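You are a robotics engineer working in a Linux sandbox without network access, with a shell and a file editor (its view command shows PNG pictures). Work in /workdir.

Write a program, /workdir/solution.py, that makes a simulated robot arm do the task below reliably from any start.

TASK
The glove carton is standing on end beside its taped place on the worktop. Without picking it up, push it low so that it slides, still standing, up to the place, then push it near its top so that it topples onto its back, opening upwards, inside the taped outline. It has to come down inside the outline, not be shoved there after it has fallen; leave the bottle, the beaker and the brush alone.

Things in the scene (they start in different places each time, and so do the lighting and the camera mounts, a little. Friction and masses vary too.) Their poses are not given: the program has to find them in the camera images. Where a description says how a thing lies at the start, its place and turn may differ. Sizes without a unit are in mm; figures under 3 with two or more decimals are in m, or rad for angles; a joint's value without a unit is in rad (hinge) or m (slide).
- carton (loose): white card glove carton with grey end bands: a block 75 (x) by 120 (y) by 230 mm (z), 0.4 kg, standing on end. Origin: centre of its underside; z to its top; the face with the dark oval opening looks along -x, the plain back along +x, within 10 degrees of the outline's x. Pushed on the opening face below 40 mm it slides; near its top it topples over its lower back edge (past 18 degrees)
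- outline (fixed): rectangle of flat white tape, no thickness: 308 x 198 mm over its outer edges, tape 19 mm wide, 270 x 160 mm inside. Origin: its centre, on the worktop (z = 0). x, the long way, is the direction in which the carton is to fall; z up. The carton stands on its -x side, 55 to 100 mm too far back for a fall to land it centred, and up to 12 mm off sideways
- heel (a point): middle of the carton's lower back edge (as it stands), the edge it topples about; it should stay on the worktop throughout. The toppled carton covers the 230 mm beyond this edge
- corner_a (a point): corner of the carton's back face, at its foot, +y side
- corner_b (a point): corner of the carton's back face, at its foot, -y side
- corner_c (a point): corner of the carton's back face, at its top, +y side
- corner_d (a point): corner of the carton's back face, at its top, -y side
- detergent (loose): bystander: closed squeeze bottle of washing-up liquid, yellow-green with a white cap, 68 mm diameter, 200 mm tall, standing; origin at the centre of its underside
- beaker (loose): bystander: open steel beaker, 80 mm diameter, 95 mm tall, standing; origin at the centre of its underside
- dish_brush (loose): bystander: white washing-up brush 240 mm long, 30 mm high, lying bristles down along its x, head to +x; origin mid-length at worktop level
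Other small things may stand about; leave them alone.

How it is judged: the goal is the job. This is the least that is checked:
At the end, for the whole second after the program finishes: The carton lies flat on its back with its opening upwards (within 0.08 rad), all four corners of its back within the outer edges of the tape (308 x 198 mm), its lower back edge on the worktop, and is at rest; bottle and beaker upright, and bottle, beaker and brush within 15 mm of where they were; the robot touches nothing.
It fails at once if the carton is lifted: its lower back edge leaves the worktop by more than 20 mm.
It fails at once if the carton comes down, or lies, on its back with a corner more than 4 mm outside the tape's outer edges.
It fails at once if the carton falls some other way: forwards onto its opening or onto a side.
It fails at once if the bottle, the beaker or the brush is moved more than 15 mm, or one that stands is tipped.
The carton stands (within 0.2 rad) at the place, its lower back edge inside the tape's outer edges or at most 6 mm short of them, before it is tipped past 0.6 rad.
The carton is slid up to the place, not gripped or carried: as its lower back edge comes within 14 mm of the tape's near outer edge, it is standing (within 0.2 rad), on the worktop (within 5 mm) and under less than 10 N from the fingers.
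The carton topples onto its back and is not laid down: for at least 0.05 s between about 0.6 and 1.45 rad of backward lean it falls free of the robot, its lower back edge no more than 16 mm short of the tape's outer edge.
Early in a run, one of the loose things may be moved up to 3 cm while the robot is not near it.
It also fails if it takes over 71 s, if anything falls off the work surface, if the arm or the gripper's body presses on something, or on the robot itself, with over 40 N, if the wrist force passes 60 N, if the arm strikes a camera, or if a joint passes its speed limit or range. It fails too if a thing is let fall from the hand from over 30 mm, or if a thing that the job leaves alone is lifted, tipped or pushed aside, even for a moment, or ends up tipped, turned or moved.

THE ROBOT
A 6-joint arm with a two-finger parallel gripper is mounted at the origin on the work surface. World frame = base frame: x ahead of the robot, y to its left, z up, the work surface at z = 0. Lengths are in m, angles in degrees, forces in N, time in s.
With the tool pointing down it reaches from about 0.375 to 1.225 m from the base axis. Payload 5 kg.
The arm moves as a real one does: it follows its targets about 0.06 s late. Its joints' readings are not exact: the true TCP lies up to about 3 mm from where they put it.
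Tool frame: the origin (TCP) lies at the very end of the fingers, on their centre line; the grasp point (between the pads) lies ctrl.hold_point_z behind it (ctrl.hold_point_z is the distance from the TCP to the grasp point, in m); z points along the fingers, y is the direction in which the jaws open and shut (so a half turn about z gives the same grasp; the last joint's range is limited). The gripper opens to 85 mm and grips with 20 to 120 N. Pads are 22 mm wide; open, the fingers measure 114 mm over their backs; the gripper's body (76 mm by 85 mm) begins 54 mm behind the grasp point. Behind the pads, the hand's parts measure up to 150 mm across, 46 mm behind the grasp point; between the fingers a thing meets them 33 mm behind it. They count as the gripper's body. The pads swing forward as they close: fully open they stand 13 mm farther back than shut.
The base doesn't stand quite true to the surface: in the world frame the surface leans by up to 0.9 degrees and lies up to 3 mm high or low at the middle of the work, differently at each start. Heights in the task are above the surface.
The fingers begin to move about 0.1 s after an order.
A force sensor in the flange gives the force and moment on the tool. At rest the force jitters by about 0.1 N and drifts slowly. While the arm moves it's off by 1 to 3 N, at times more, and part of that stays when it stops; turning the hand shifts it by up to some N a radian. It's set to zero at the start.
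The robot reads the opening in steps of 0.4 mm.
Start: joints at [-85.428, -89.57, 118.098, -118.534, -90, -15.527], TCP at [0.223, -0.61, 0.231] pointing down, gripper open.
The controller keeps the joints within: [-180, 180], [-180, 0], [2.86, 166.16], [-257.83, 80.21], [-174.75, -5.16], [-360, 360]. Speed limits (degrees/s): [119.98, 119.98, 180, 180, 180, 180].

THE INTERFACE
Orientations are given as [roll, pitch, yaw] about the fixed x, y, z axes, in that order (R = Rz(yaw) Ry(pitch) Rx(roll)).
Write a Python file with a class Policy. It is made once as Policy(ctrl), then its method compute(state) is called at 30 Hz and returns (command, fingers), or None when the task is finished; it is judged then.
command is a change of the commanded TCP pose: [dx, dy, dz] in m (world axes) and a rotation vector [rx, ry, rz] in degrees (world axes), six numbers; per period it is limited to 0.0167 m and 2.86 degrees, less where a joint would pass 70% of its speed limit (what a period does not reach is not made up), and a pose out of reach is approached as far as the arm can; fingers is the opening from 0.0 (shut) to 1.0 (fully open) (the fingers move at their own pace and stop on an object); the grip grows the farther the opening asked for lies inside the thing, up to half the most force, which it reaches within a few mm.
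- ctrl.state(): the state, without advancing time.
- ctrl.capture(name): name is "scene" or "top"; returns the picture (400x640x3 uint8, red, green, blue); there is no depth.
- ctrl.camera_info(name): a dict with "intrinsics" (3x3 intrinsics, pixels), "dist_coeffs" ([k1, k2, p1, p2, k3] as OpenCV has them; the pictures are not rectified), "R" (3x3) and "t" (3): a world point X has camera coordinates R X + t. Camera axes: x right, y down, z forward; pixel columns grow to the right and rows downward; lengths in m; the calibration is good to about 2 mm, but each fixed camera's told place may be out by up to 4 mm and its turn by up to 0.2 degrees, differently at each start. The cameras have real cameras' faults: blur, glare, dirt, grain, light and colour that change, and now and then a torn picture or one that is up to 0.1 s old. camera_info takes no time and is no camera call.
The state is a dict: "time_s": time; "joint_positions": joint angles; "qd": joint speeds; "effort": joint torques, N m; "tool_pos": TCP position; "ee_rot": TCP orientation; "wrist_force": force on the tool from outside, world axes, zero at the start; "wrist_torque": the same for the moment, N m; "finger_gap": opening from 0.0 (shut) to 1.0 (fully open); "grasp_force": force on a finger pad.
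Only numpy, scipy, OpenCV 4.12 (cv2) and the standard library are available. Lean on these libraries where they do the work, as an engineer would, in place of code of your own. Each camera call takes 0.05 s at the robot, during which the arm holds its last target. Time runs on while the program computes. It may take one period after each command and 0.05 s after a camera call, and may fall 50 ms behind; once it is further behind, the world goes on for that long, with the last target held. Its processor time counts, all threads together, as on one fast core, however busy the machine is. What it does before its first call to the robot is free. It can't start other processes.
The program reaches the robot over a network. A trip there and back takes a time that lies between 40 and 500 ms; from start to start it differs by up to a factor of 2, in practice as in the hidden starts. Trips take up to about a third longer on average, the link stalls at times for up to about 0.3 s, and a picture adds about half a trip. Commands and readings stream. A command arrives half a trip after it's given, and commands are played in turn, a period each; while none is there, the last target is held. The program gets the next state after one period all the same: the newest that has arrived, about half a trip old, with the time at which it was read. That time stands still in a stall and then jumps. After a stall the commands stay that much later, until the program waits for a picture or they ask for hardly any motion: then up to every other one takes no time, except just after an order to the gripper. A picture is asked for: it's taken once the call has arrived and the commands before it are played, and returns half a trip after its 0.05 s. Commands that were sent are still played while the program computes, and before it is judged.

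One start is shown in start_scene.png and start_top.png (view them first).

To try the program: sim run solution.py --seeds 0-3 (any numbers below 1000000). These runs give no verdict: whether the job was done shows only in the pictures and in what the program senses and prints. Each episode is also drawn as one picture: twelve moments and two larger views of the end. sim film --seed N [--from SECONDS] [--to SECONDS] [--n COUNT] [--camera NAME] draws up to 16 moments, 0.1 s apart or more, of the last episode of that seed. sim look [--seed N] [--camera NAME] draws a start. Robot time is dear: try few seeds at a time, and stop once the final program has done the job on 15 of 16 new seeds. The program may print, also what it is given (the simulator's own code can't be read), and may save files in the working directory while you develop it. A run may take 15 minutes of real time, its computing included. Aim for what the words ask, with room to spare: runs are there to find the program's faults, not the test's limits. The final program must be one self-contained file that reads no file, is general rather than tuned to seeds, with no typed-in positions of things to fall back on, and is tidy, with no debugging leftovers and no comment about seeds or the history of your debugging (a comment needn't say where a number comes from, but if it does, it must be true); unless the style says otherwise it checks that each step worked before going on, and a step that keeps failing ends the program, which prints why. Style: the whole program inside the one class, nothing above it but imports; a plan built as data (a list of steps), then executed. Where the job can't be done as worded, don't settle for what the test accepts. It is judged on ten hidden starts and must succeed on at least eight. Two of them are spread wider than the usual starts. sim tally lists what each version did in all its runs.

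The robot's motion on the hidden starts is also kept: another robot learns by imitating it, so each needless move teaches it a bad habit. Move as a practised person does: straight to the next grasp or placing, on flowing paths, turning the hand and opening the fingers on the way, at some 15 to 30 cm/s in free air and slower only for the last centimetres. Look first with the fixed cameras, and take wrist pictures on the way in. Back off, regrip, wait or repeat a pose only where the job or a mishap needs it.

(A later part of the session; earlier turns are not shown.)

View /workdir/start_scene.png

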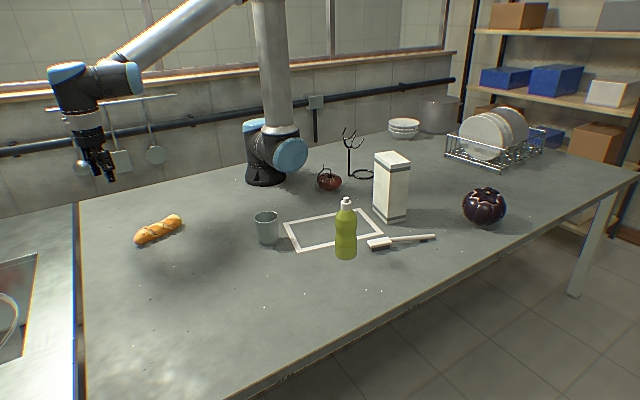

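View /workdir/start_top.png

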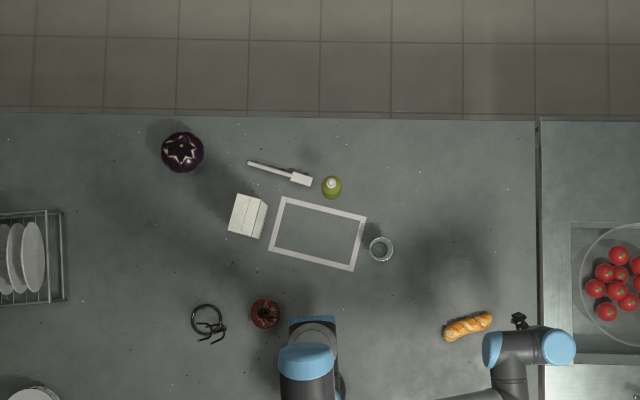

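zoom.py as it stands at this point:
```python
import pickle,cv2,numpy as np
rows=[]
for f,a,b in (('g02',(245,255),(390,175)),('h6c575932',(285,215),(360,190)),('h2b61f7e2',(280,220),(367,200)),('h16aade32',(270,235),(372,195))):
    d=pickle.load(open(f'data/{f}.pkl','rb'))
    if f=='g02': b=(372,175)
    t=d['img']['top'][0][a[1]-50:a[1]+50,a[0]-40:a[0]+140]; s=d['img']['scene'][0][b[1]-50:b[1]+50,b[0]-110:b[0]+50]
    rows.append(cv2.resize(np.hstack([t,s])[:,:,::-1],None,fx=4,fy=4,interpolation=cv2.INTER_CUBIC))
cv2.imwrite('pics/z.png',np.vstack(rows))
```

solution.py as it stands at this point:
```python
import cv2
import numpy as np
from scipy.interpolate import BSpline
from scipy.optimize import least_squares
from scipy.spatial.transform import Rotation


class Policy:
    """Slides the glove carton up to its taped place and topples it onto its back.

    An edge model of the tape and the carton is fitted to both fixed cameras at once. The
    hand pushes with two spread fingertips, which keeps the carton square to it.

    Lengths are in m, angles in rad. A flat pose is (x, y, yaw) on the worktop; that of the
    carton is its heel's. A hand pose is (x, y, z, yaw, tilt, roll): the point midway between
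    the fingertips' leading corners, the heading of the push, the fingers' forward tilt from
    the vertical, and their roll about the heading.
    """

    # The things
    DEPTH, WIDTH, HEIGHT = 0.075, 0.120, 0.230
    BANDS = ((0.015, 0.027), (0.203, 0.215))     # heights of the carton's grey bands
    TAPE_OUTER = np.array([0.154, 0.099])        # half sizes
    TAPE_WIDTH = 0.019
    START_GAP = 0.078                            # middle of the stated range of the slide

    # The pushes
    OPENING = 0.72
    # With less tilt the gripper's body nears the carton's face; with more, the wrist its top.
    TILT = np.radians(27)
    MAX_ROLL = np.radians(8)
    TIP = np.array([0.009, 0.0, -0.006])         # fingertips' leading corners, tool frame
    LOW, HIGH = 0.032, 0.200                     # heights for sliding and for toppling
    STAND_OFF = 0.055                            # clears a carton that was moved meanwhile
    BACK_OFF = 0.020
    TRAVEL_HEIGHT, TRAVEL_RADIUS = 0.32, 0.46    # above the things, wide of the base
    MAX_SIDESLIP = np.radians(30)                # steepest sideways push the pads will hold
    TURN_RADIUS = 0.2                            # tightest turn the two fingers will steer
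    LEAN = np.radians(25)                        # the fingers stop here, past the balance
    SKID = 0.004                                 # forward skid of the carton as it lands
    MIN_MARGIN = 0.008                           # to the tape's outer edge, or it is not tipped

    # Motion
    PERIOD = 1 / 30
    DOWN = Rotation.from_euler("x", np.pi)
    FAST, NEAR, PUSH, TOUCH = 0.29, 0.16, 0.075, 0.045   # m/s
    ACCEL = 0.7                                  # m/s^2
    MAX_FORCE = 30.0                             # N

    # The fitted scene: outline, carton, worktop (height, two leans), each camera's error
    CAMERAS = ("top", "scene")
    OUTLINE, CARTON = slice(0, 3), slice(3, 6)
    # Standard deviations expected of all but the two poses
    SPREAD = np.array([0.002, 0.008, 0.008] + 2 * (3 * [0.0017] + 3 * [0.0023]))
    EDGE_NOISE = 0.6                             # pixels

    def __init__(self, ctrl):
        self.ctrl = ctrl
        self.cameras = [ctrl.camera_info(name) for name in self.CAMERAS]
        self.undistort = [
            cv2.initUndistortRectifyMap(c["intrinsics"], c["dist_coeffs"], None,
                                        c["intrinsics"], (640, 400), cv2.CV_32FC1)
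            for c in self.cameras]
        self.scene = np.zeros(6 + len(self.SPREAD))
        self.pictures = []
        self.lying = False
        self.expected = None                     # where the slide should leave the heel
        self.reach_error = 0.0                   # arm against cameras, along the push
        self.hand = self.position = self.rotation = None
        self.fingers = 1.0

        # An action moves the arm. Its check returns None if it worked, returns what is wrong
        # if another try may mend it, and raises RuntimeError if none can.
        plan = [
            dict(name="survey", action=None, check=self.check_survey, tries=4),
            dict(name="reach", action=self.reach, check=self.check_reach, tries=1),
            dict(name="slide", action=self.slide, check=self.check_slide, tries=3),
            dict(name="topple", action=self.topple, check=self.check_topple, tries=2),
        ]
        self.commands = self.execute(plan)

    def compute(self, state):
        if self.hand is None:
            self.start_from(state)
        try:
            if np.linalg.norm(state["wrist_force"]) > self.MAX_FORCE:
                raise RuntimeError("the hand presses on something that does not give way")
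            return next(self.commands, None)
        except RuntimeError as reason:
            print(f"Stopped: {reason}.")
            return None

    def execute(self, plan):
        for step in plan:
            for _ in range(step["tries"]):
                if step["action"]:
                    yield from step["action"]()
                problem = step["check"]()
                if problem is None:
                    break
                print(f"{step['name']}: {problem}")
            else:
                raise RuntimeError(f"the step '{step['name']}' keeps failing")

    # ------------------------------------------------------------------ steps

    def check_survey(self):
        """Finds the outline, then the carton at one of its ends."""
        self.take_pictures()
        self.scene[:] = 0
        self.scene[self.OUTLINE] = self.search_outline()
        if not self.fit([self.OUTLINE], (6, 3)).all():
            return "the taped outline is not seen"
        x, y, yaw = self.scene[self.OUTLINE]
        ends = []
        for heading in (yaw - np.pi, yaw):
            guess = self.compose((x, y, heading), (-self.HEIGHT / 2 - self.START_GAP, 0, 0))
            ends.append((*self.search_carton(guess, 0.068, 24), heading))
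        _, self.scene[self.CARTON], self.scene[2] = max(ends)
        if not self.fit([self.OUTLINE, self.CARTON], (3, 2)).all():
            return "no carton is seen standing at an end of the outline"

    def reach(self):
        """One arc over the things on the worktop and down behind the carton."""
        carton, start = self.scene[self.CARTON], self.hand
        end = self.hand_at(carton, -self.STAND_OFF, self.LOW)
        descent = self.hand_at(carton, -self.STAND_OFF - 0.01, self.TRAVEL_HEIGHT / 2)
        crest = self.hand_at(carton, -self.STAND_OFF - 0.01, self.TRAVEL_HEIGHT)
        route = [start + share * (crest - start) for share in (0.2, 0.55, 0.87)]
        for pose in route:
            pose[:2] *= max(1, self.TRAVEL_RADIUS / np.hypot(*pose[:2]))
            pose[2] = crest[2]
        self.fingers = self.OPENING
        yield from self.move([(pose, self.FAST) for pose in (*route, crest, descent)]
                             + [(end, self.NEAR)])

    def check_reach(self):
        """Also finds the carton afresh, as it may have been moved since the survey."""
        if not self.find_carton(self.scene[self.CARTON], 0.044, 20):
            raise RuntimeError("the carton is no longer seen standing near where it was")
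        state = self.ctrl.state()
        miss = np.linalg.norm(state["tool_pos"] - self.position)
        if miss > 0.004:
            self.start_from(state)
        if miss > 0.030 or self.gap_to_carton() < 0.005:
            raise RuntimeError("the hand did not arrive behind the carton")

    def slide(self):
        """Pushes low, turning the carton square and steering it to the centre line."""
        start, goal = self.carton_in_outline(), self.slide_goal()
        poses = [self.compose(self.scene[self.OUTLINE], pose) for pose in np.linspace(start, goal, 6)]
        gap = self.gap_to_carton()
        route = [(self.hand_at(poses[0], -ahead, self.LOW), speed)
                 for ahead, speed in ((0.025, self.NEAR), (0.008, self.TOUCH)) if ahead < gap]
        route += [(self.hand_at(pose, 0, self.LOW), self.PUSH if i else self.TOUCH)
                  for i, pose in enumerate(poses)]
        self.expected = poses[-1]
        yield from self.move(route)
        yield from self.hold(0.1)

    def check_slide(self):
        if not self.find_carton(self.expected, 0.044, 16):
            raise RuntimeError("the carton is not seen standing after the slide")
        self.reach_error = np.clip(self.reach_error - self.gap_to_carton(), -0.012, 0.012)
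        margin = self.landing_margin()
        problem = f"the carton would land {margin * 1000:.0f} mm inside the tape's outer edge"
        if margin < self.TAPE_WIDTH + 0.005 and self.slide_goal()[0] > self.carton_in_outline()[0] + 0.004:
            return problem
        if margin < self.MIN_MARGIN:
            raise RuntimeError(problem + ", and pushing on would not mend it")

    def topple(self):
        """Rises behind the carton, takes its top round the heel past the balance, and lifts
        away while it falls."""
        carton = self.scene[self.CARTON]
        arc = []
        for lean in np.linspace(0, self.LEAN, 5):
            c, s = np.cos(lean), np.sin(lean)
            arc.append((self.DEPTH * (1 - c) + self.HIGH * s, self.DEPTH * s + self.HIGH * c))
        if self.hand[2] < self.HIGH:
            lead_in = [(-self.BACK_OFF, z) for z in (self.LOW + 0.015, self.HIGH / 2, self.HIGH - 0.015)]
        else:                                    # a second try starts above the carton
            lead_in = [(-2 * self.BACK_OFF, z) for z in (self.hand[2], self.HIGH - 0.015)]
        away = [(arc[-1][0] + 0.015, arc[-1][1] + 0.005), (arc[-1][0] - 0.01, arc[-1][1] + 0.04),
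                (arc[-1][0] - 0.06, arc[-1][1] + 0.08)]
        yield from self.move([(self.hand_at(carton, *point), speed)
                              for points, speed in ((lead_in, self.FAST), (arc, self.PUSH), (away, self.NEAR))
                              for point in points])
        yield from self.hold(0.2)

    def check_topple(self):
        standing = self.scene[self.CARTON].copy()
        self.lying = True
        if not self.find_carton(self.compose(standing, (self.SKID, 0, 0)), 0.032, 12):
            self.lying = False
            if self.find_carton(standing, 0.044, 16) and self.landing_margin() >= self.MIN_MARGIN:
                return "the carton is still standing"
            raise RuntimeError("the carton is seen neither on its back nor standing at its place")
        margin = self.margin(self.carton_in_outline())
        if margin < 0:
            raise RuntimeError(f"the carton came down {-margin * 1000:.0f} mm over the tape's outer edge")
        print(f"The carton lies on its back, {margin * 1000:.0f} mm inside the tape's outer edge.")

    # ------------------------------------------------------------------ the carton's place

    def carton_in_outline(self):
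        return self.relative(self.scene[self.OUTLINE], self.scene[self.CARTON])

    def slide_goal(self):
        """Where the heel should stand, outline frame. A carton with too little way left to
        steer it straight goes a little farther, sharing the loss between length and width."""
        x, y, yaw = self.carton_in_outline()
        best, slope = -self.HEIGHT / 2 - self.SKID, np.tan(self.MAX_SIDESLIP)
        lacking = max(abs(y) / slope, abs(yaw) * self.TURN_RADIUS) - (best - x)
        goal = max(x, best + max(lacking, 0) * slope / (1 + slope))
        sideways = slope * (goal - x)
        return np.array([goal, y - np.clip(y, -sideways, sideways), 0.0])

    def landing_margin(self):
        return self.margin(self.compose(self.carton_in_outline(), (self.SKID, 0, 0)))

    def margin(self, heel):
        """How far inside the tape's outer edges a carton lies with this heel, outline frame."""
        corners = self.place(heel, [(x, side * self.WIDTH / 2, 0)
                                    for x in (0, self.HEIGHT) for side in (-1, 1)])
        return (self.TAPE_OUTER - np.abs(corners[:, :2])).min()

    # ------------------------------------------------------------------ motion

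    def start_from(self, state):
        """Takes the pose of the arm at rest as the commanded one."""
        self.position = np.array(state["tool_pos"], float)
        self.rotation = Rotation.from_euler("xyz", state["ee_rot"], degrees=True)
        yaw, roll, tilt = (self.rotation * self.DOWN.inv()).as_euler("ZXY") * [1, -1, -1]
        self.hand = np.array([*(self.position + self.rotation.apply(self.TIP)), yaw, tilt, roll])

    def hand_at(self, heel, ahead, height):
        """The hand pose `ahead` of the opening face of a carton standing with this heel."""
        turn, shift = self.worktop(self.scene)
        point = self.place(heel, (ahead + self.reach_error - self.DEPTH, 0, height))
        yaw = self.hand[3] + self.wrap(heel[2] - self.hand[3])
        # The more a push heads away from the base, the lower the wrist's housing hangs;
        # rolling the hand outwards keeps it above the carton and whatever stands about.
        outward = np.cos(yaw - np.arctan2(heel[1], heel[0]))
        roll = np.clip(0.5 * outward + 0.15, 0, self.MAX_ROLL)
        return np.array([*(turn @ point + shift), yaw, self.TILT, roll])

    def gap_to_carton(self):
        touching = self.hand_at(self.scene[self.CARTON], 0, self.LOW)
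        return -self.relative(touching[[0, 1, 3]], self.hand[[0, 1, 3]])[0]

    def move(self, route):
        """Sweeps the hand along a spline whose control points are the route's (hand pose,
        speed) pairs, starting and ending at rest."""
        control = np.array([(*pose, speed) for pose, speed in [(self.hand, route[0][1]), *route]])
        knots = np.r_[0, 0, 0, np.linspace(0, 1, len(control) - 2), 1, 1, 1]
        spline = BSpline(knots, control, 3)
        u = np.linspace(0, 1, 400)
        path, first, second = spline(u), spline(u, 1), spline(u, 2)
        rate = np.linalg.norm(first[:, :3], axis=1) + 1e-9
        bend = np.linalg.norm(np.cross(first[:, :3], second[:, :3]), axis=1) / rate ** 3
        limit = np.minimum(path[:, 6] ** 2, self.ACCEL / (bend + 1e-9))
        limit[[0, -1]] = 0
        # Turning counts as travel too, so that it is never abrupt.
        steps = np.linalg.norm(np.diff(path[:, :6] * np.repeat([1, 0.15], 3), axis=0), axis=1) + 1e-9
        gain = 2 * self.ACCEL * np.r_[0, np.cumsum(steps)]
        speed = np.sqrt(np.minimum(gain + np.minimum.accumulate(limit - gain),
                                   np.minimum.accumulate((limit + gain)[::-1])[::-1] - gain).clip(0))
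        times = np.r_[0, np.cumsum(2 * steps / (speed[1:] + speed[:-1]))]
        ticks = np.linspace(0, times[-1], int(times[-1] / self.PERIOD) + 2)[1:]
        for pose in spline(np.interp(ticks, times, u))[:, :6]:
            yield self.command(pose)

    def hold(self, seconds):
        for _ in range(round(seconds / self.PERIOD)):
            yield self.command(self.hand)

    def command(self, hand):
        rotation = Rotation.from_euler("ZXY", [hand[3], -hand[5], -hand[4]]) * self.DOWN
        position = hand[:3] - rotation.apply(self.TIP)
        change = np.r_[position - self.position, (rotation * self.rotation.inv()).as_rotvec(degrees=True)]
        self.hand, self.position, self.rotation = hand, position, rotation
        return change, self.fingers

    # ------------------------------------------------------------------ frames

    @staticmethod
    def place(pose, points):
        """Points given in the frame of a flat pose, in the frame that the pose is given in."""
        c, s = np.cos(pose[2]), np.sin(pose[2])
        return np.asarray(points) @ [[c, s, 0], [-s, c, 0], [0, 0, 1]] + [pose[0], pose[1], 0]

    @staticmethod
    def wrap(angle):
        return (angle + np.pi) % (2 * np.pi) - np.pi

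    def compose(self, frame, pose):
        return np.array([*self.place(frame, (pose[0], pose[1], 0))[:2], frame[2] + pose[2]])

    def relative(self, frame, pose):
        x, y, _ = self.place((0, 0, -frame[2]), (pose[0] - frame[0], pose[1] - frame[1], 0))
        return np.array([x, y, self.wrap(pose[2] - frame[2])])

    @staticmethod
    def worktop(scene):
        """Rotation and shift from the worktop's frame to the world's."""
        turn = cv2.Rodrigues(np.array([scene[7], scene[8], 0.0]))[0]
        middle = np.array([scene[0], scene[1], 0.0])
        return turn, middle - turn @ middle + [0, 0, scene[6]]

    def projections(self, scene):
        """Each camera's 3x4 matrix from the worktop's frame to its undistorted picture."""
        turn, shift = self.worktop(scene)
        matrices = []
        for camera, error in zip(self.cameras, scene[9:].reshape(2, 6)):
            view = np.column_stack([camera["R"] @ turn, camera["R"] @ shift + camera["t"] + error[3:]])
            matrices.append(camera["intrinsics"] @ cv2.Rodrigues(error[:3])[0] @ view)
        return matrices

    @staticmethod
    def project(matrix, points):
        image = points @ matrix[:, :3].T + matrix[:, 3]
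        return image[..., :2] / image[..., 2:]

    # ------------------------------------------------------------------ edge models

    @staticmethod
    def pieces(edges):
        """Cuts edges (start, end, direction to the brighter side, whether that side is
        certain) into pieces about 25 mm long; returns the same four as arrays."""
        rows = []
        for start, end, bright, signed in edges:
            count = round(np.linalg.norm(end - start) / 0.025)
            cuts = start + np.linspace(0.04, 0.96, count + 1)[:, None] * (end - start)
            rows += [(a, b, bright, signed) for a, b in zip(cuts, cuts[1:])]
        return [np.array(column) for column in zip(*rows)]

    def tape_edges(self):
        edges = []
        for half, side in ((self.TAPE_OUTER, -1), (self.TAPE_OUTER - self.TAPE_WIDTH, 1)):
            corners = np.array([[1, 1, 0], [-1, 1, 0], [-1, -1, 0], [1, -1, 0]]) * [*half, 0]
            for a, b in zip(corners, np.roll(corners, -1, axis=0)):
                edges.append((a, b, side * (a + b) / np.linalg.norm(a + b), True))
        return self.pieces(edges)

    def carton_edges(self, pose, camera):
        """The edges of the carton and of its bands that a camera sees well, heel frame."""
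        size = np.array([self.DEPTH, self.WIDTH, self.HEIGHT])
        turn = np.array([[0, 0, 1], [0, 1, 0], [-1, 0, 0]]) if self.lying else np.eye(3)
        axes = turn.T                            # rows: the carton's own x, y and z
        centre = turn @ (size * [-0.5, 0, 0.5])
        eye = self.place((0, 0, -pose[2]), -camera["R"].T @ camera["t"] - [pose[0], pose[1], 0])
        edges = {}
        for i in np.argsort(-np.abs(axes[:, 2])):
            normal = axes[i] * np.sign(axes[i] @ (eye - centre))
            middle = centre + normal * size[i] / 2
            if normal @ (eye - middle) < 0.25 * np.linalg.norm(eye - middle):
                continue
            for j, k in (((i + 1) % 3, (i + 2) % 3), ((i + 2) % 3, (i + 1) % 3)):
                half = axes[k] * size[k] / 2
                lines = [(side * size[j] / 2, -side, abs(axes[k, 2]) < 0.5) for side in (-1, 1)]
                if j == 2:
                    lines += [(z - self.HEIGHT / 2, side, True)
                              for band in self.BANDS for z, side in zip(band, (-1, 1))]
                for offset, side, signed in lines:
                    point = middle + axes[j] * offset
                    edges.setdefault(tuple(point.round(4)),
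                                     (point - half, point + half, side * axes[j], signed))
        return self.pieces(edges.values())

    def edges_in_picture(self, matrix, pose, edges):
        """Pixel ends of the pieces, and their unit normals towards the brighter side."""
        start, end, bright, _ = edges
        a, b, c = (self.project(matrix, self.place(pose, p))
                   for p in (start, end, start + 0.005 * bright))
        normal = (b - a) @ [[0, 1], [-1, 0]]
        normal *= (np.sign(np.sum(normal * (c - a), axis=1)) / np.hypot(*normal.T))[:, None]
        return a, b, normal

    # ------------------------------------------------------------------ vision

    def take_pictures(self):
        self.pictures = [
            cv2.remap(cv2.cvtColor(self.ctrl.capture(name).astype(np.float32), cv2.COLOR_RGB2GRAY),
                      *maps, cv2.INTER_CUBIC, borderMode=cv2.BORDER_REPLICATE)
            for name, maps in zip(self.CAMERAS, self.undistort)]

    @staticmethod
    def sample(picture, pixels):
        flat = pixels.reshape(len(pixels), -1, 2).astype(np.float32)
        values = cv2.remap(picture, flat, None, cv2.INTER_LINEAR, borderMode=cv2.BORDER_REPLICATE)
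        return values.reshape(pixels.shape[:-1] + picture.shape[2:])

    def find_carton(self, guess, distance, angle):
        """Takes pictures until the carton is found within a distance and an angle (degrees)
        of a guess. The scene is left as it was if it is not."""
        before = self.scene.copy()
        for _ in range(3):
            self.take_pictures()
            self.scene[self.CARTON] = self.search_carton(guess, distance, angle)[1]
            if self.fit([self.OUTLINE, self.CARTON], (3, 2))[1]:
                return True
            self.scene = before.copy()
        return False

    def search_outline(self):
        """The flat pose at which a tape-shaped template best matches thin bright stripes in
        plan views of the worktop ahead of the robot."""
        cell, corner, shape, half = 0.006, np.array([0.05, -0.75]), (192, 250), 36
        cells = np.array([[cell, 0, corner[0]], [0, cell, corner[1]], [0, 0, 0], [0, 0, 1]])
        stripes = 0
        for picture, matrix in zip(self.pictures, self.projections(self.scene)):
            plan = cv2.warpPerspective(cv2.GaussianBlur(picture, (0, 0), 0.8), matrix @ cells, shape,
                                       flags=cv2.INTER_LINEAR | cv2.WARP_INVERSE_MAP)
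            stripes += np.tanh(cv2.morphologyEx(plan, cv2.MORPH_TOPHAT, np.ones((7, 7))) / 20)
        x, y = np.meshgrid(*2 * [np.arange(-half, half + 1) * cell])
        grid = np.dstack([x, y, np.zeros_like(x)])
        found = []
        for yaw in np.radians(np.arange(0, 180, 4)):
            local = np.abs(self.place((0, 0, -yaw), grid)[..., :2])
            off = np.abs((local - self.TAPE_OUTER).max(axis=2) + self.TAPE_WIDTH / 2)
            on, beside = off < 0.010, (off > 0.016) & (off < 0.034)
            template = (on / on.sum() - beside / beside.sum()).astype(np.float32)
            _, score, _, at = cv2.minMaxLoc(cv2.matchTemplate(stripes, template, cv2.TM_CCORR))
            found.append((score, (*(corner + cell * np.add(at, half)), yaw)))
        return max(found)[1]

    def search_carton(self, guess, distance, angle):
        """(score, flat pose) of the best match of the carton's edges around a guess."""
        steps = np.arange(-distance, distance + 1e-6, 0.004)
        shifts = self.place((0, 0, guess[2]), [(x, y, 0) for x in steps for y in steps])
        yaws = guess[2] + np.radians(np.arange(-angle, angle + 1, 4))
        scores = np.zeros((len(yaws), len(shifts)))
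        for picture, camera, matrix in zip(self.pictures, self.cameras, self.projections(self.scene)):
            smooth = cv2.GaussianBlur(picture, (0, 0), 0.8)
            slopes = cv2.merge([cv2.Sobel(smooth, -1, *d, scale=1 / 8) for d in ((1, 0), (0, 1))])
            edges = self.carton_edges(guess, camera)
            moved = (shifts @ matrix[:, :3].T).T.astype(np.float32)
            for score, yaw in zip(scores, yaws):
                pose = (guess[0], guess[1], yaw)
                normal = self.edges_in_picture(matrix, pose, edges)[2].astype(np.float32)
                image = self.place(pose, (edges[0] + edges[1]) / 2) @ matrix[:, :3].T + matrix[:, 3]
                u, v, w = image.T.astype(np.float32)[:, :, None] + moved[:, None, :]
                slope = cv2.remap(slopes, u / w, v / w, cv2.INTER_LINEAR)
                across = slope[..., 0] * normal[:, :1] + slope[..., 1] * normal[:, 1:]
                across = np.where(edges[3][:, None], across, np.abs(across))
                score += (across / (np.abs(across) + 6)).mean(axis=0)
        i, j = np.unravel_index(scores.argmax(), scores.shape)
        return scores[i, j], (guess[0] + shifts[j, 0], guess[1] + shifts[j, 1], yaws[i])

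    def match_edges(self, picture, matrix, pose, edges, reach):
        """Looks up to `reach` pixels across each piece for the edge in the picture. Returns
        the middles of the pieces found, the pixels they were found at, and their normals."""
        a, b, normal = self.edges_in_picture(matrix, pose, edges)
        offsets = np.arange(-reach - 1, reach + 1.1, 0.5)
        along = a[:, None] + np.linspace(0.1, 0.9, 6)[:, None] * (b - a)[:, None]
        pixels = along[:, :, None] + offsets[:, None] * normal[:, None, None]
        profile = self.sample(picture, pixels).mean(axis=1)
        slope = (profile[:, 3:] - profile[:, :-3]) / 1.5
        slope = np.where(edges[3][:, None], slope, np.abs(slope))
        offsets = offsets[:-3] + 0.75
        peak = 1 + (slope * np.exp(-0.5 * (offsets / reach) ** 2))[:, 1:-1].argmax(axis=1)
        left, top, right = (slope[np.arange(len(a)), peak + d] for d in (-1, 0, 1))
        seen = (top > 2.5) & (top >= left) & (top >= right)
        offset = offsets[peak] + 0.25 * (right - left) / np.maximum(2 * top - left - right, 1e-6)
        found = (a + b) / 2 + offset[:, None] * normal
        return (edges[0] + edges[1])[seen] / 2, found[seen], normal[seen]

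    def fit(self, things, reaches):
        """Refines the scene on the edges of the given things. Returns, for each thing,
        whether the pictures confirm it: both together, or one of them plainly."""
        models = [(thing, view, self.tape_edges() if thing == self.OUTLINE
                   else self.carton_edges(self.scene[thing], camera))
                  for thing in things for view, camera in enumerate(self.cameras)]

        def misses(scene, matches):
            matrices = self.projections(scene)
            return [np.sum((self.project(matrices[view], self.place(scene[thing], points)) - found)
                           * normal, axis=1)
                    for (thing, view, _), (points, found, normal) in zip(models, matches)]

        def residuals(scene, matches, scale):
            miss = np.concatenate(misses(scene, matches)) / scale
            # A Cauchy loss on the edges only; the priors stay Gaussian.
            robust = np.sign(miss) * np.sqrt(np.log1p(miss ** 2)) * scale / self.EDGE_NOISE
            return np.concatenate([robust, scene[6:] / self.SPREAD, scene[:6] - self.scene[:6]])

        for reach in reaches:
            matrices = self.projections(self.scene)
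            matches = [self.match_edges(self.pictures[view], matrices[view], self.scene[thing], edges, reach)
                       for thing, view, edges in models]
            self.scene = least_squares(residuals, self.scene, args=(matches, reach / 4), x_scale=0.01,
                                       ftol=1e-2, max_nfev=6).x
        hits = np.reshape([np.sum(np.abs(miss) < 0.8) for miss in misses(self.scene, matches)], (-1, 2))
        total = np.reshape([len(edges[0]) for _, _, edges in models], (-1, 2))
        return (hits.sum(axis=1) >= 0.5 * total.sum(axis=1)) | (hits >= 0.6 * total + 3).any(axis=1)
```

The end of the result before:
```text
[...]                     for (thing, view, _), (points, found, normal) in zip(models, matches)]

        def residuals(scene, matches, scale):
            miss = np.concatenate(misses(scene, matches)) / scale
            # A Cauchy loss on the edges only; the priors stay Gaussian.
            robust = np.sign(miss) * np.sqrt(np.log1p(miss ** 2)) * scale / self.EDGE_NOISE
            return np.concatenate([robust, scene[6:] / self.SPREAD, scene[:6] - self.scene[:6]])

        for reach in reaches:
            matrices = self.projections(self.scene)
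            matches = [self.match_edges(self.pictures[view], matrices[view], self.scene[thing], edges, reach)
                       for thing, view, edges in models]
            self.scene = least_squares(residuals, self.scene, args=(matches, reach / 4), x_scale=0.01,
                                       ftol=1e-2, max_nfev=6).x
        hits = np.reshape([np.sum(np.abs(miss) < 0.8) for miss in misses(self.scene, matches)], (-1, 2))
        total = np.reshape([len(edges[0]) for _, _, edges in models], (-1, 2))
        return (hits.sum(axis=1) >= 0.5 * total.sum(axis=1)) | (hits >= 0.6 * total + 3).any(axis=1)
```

```bash
cd /workdir; sed -i 's/# steepest sideways push the pads will hold/# steepest sideways push asked of the pads/; s/# tightest turn the two fingers will steer/# tightest turn planned for in a slide/' solution.py; md5sum solution.py; sim run solution.py --seeds 1000-1007
```

```text
f37f811cb1f029a2871dc35f32945601  solution.py
seed 1000: ran (12.59 s, 0.17 s of it while the program computed)
  peaks (forces smoothed over 0.04 s; joint_speed as a share of its limit): {'wrist_N': 2.72, 'joint_speed': 0.39}
  printed:
    The carton lies on its back, 35 mm inside the tape's outer edge.
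seed 1001: ran (13.09 s, 0.18 s of it while the program computed)
  peaks (forces smoothed over 0.04 s; joint_speed as a share of its limit): {'wrist_N': 5.06, 'joint_speed': 0.38}
  printed:
    The carton lies on its back, 36 mm inside the tape's outer edge.
seed 1002: ran (12.85 s, 0.17 s of it while the program computed)
  peaks (forces smoothed over 0.04 s; joint_speed as a share of its limit): {'wrist_N': 3.73, 'joint_speed': 0.41}
  printed:
    The carton lies on its back, 35 mm inside the tape's outer edge.
seed 1003: ran (12.58 s, 0.17 s of it while the program computed)
  peaks (forces smoothed over 0.04 s; joint_speed as a share of its limit): {'wrist_N': 1.79, 'joint_speed': 0.39}
  printed:
    The carton lies on its back, 35 mm inside the tape's outer edge.
seed 1004: ran (12.29 s, 0.17 s of it while the program computed)
  peaks (forces smoothed over 0.04 s; joint_speed as a share of its limit): {'wrist_N': 1.47, 'joint_speed': 0.39}
  printed:
    The carton lies on its back, 34 mm inside the tape's outer edge.
seed 1005: ran (12.57 s, 0.14 s of it while the program computed)
  peaks (forces smoothed over 0.04 s; joint_speed as a share of its limit): {'wrist_N': 1.41, 'joint_speed': 0.39}
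  printed:
    The carton lies on its back, 32 mm inside the tape's outer edge.
seed 1006: ran (12.35 s, 0.15 s of it while the program computed)
  peaks (forces smoothed over 0.04 s; joint_speed as a share of its limit): {'wrist_N': 1.87, 'joint_speed': 0.39}
  printed:
    The carton lies on its back, 35 mm inside the tape's outer edge.
seed 1007: ran (12.85 s, 0.16 s of it while the program computed)
  peaks (forces smoothed over 0.04 s; joint_speed as a share of its limit): {'wrist_N': 1.6, 'joint_speed': 0.4}
  printed:
    The carton lies on its back, 34 mm inside the tape's outer edge.
seed 1000 drawn, picture: /workdir/pics/film_33_1000.png
seed 1001 drawn, picture: /workdir/pics/film_33_1001.png
seed 1002 drawn, picture: /workdir/pics/film_33_1002.png
seed 1003 drawn, picture: /workdir/pics/film_33_1003.png
seed 1004 drawn, picture: /workdir/pics/film_33_1004.png
seed 1005 drawn, picture: /workdir/pics/film_33_1005.png
seed 1006 drawn, picture: /workdir/pics/film_33_1006.png
seed 1007 drawn, picture: /workdir/pics/film_33_1007.png
8 run
```

```bash
cd /workdir; sim run solution.py --seeds 1008-1015 | grep -v drawn | grep -v printed; python3 - <<'E'
import cv2,glob,numpy as np
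ims=[]
for s in range(1000,1016):
    f=cv2.imread(glob.glob(f'pics/film_*_{s}.png')[0])
    top=f[675+90:675+350,90:450]; a=cv2.resize(f[60:190,100:280],(180,130)); b=cv2.resize(f[450+60:450+190,1000:1180],(180,130))
    im=np.vstack([top,np.hstack([a,b])]); cv2.putText(im,str(s),(290,18),0,.6,(0,0,255),2); ims.append(im)
cv2.imwrite('pics/z.png',np.vstack([np.hstack(ims[i:i+4]) for i in range(0,16,4)]))
E
sim film --seed 1001 --from 5.6 --to 11.2 --n 16 --camera scene
```

View /workdir/pics/z.png

```text
seed 1008: ran (13.08 s, 0.21 s of it while the program computed)
  peaks (forces smoothed over 0.04 s; joint_speed as a share of its limit): {'wrist_N': 1.6, 'joint_speed': 0.43}
    The carton lies on its back, 35 mm inside the tape's outer edge.
seed 1009: ran (12.43 s, 0.2 s of it while the program computed)
  peaks (forces smoothed over 0.04 s; joint_speed as a share of its limit): {'wrist_N': 1.58, 'joint_speed': 0.36}
    The carton lies on its back, 35 mm inside the tape's outer edge.
seed 1010: ran (12.77 s, 0.22 s of it while the program computed)
  peaks (forces smoothed over 0.04 s; joint_speed as a share of its limit): {'wrist_N': 1.63, 'joint_speed': 0.4}
    The carton lies on its back, 35 mm inside the tape's outer edge.
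seed 1011: ran (13.47 s, 0.2 s of it while the program computed)
  peaks (forces smoothed over 0.04 s; joint_speed as a share of its limit): {'wrist_N': 2.26, 'joint_speed': 0.38}
    The carton lies on its back, 35 mm inside the tape's outer edge.
seed 1012: ran (13.12 s, 0.16 s of it while the program computed)
  peaks (forces smoothed over 0.04 s; joint_speed as a share of its limit): {'wrist_N': 1.49, 'joint_speed': 0.43}
    The carton lies on its back, 35 mm inside the tape's outer edge.
seed 1013: ran (12.97 s, 0.15 s of it while the program computed)
  peaks (forces smoothed over 0.04 s; joint_speed as a share of its limit): {'wrist_N': 1.81, 'joint_speed': 0.41}
    The carton lies on its back, 33 mm inside the tape's outer edge.
seed 1014: ran (13.26 s, 0.12 s of it while the program computed)
  peaks (forces smoothed over 0.04 s; joint_speed as a share of its limit): {'wrist_N': 4.95, 'joint_speed': 0.41}
    The carton lies on its back, 35 mm inside the tape's outer edge.
seed 1015: ran (13.43 s, 0.15 s of it while the program computed)
  peaks (forces smoothed over 0.04 s; joint_speed as a share of its limit): {'wrist_N': 5.42, 'joint_speed': 0.38}
    The carton lies on its back, 35 mm inside the tape's outer edge.
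8 run
picture: /workdir/pics/part_2_1001.png
```

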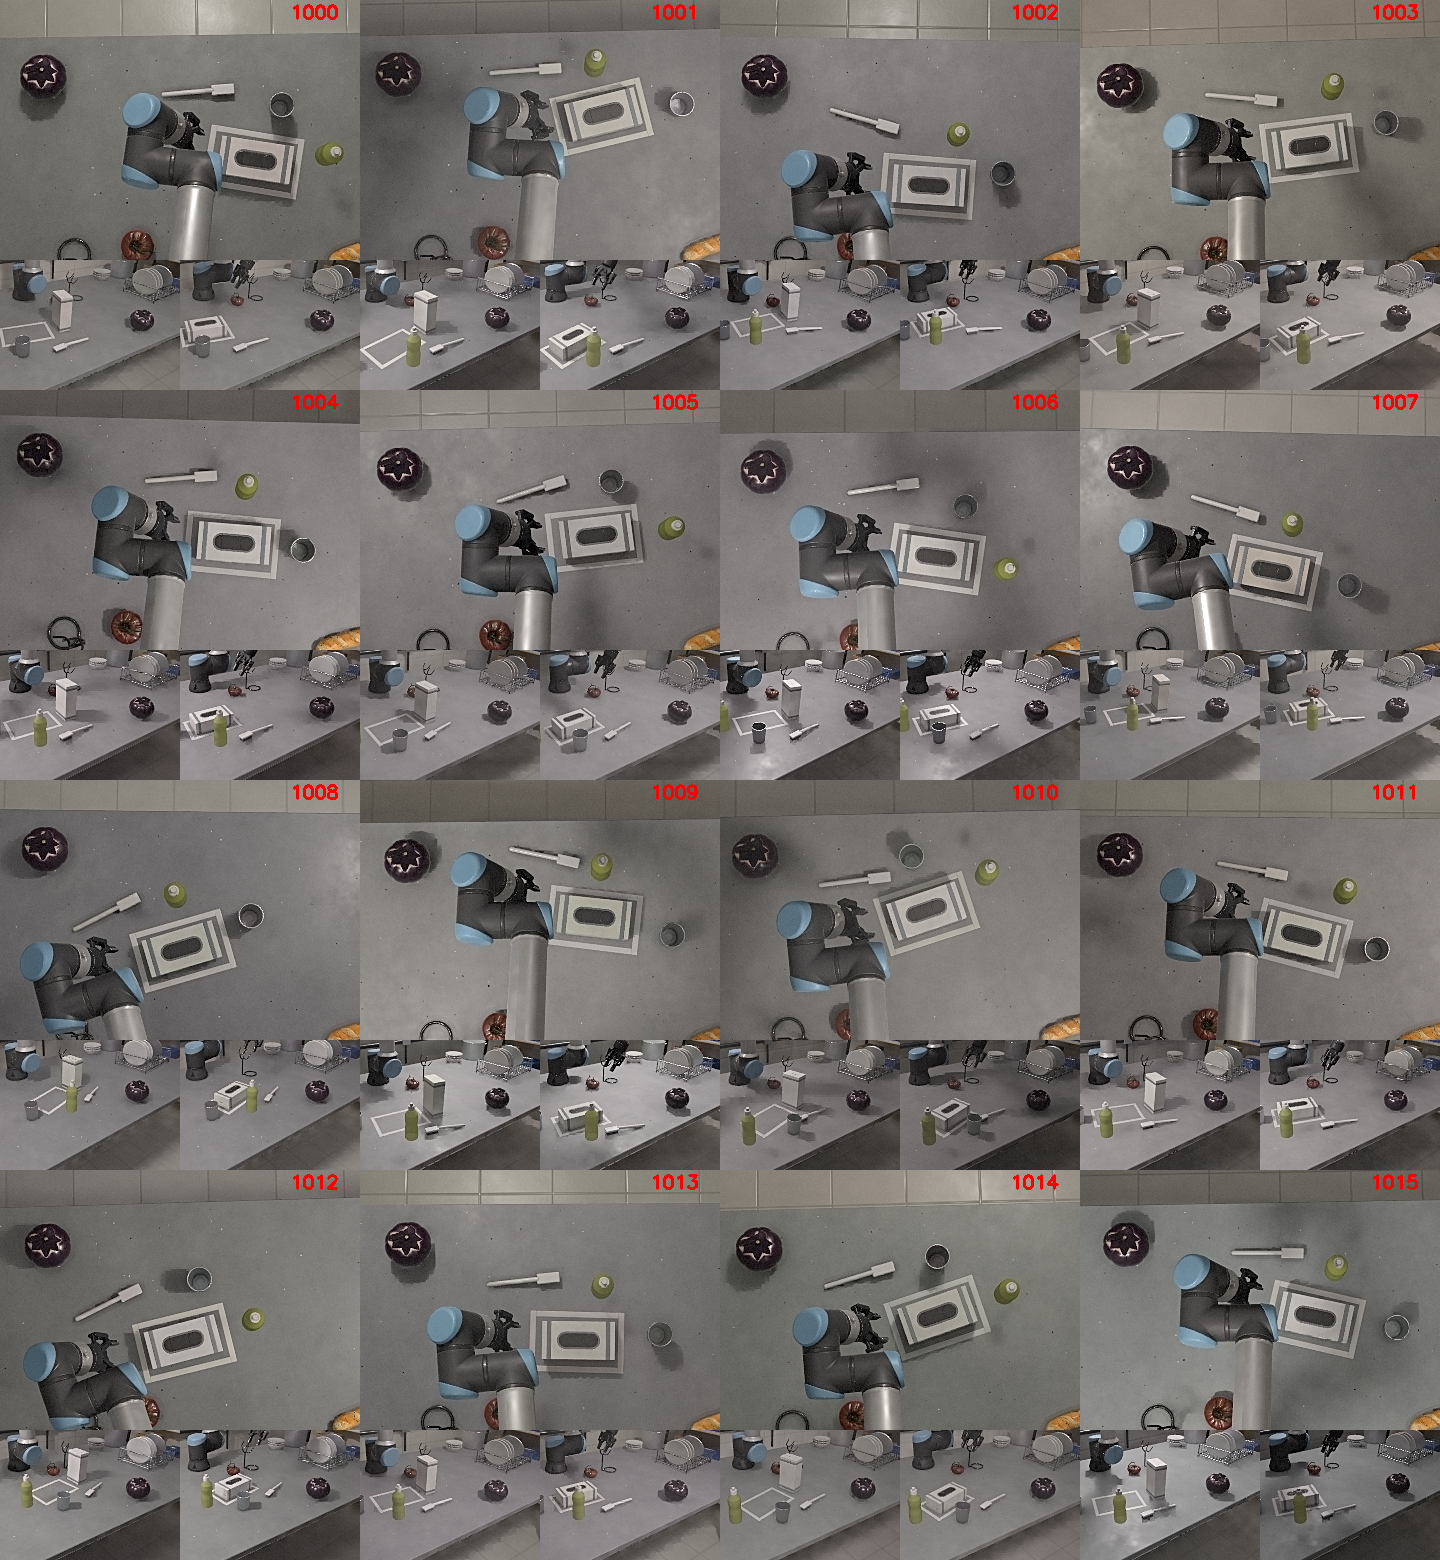

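View /workdir/pics/part_2_1001.png

```bash
cd /workdir; md5sum solution.py; sim tally; f=$(sim film --seed 1008 --from 9.9 --to 11.4 --n 16 --camera scene | awk '{print $2}'); python3 - "$f" <<'E'
import cv2,sys,numpy as np
im=cv2.imread(sys.argv[1]); t=[]
for r in range(4):
    for c in range(4):
        a=im[r*225:(r+1)*225,c*300:(c+1)*300]; b=cv2.resize(a[40:160,100:220],None,fx=3,fy=3,interpolation=cv2.INTER_CUBIC); b[:16,:90]=a[:16,:90]; t.append(b)
cv2.imwrite('pics/fall.png',np.vstack([np.hstack(t[i:i+4]) for i in range(0,16,4)]))
E
```

View /workdir/pics/fall.png

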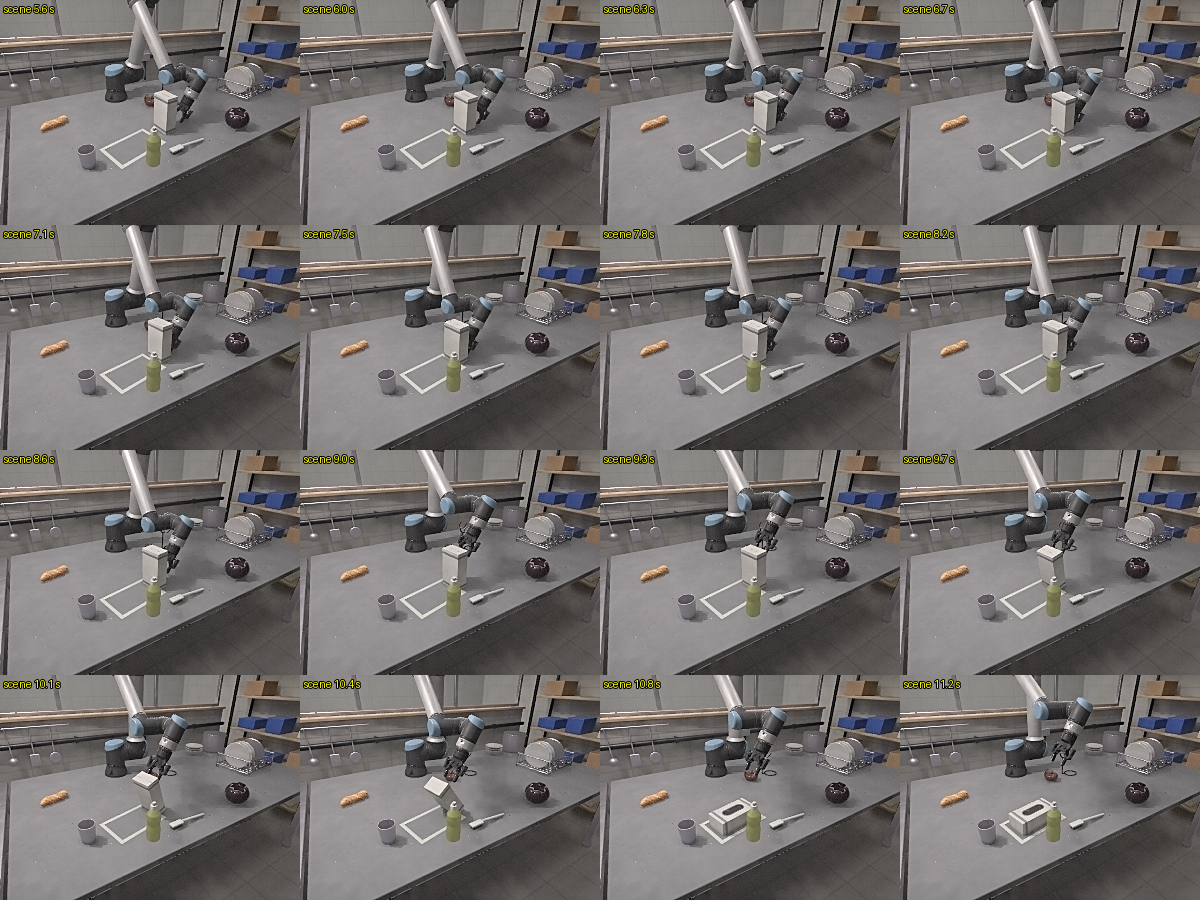

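```text
f37f811cb1f029a2871dc35f32945601  solution.py
version 1, grab.py: 4 runs, on seeds 0-3; peak wrist force 0 N, highest fall 0 mm, largest shift of a thing to be left alone 0 mm
version 2, grab.py: 12 runs, on seeds 4-15; peak wrist force 0 N, highest fall 0 mm, largest shift of a thing to be left alone 0 mm
version 3, dev.py: 1 runs, on seeds 2; peak wrist force 2 N, highest fall 0 mm, largest shift of a thing to be left alone 0 mm
version 4, dev.py: 4 runs, on seeds 9,11,41,53; peak wrist force 5 N, highest fall 0 mm, largest shift of a thing to be left alone 0 mm
version 5, dev.py: 3 runs, on seeds 3,9,12; peak wrist force 2 N, highest fall 0 mm, largest shift of a thing to be left alone 0 mm
version 6, dev.py: 1 runs, on seeds 60; peak wrist force 3 N, highest fall 0 mm, largest shift of a thing to be left alone 0 mm
version 7, solution.py as it stands: 16 runs, on seeds 1000-1015; peak wrist force 5 N, highest fall 0 mm, largest shift of a thing to be left alone 0 mm
```

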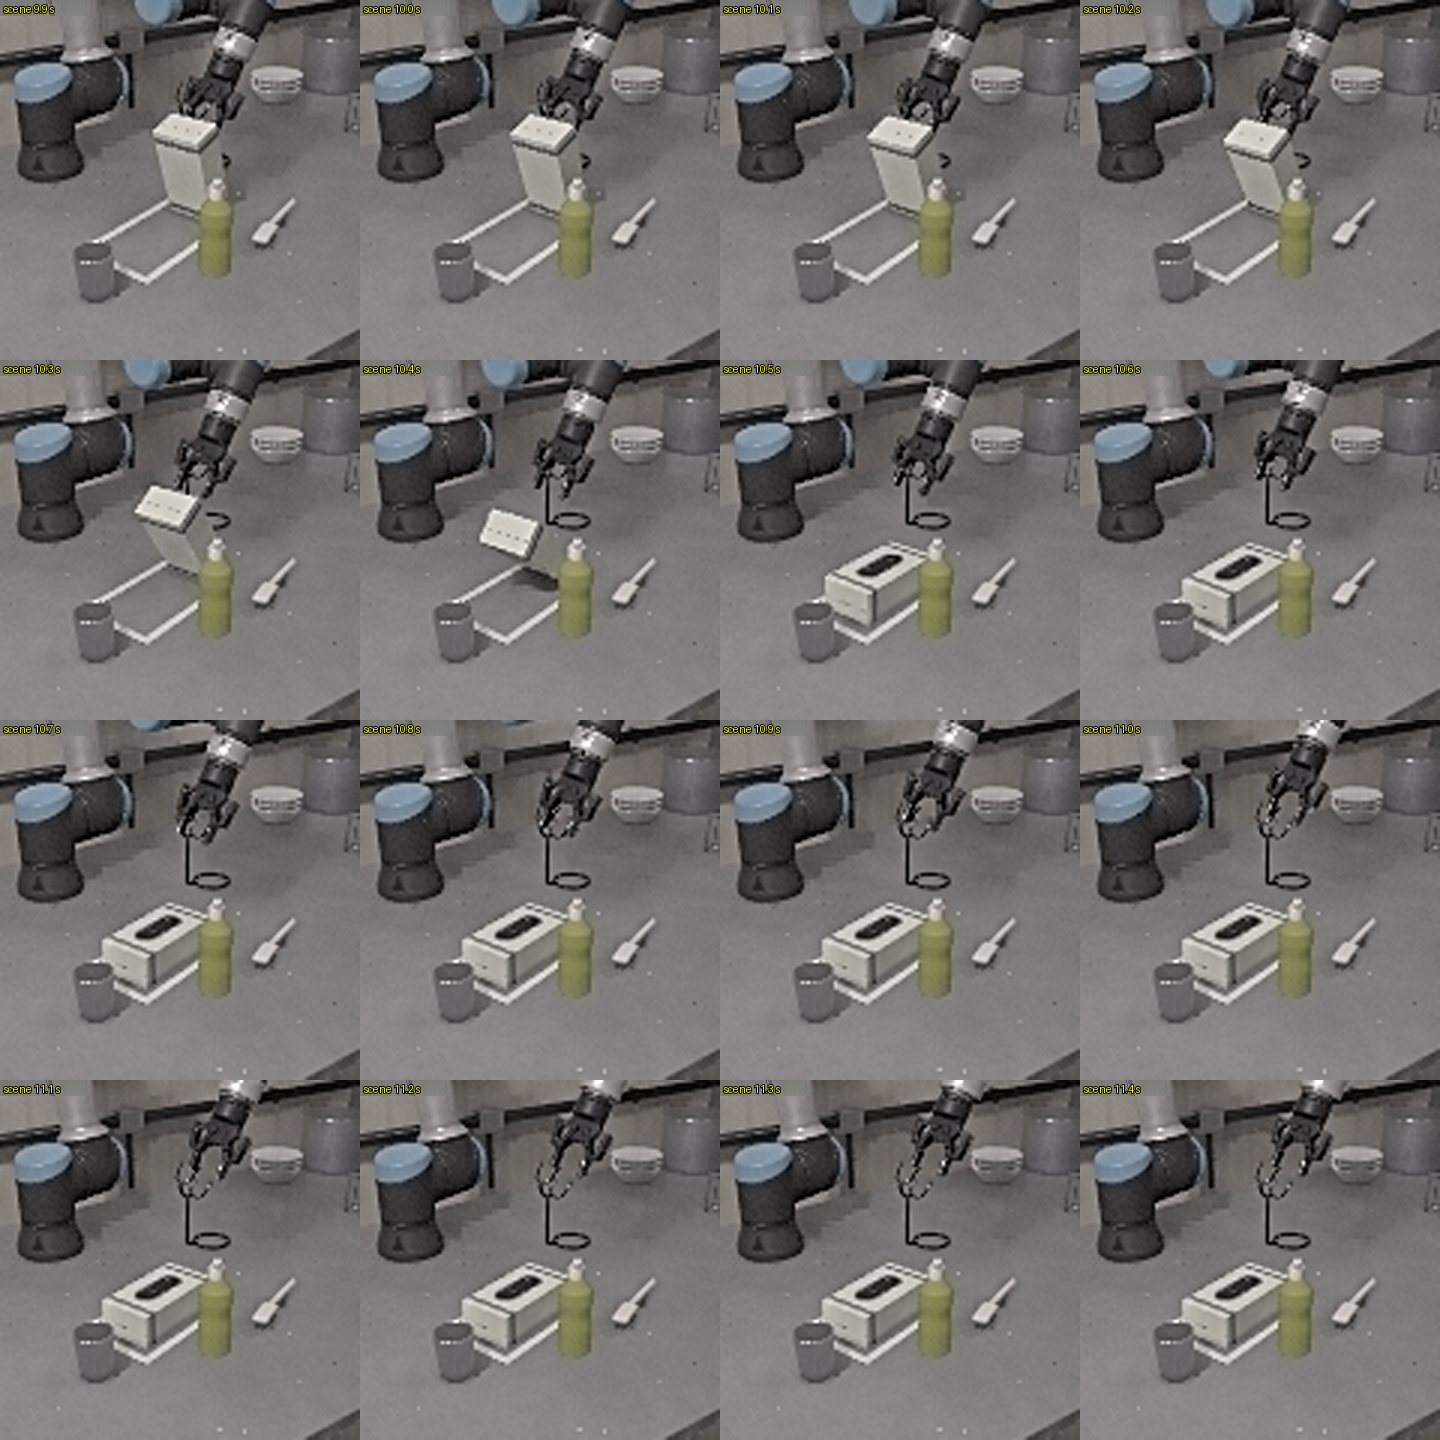

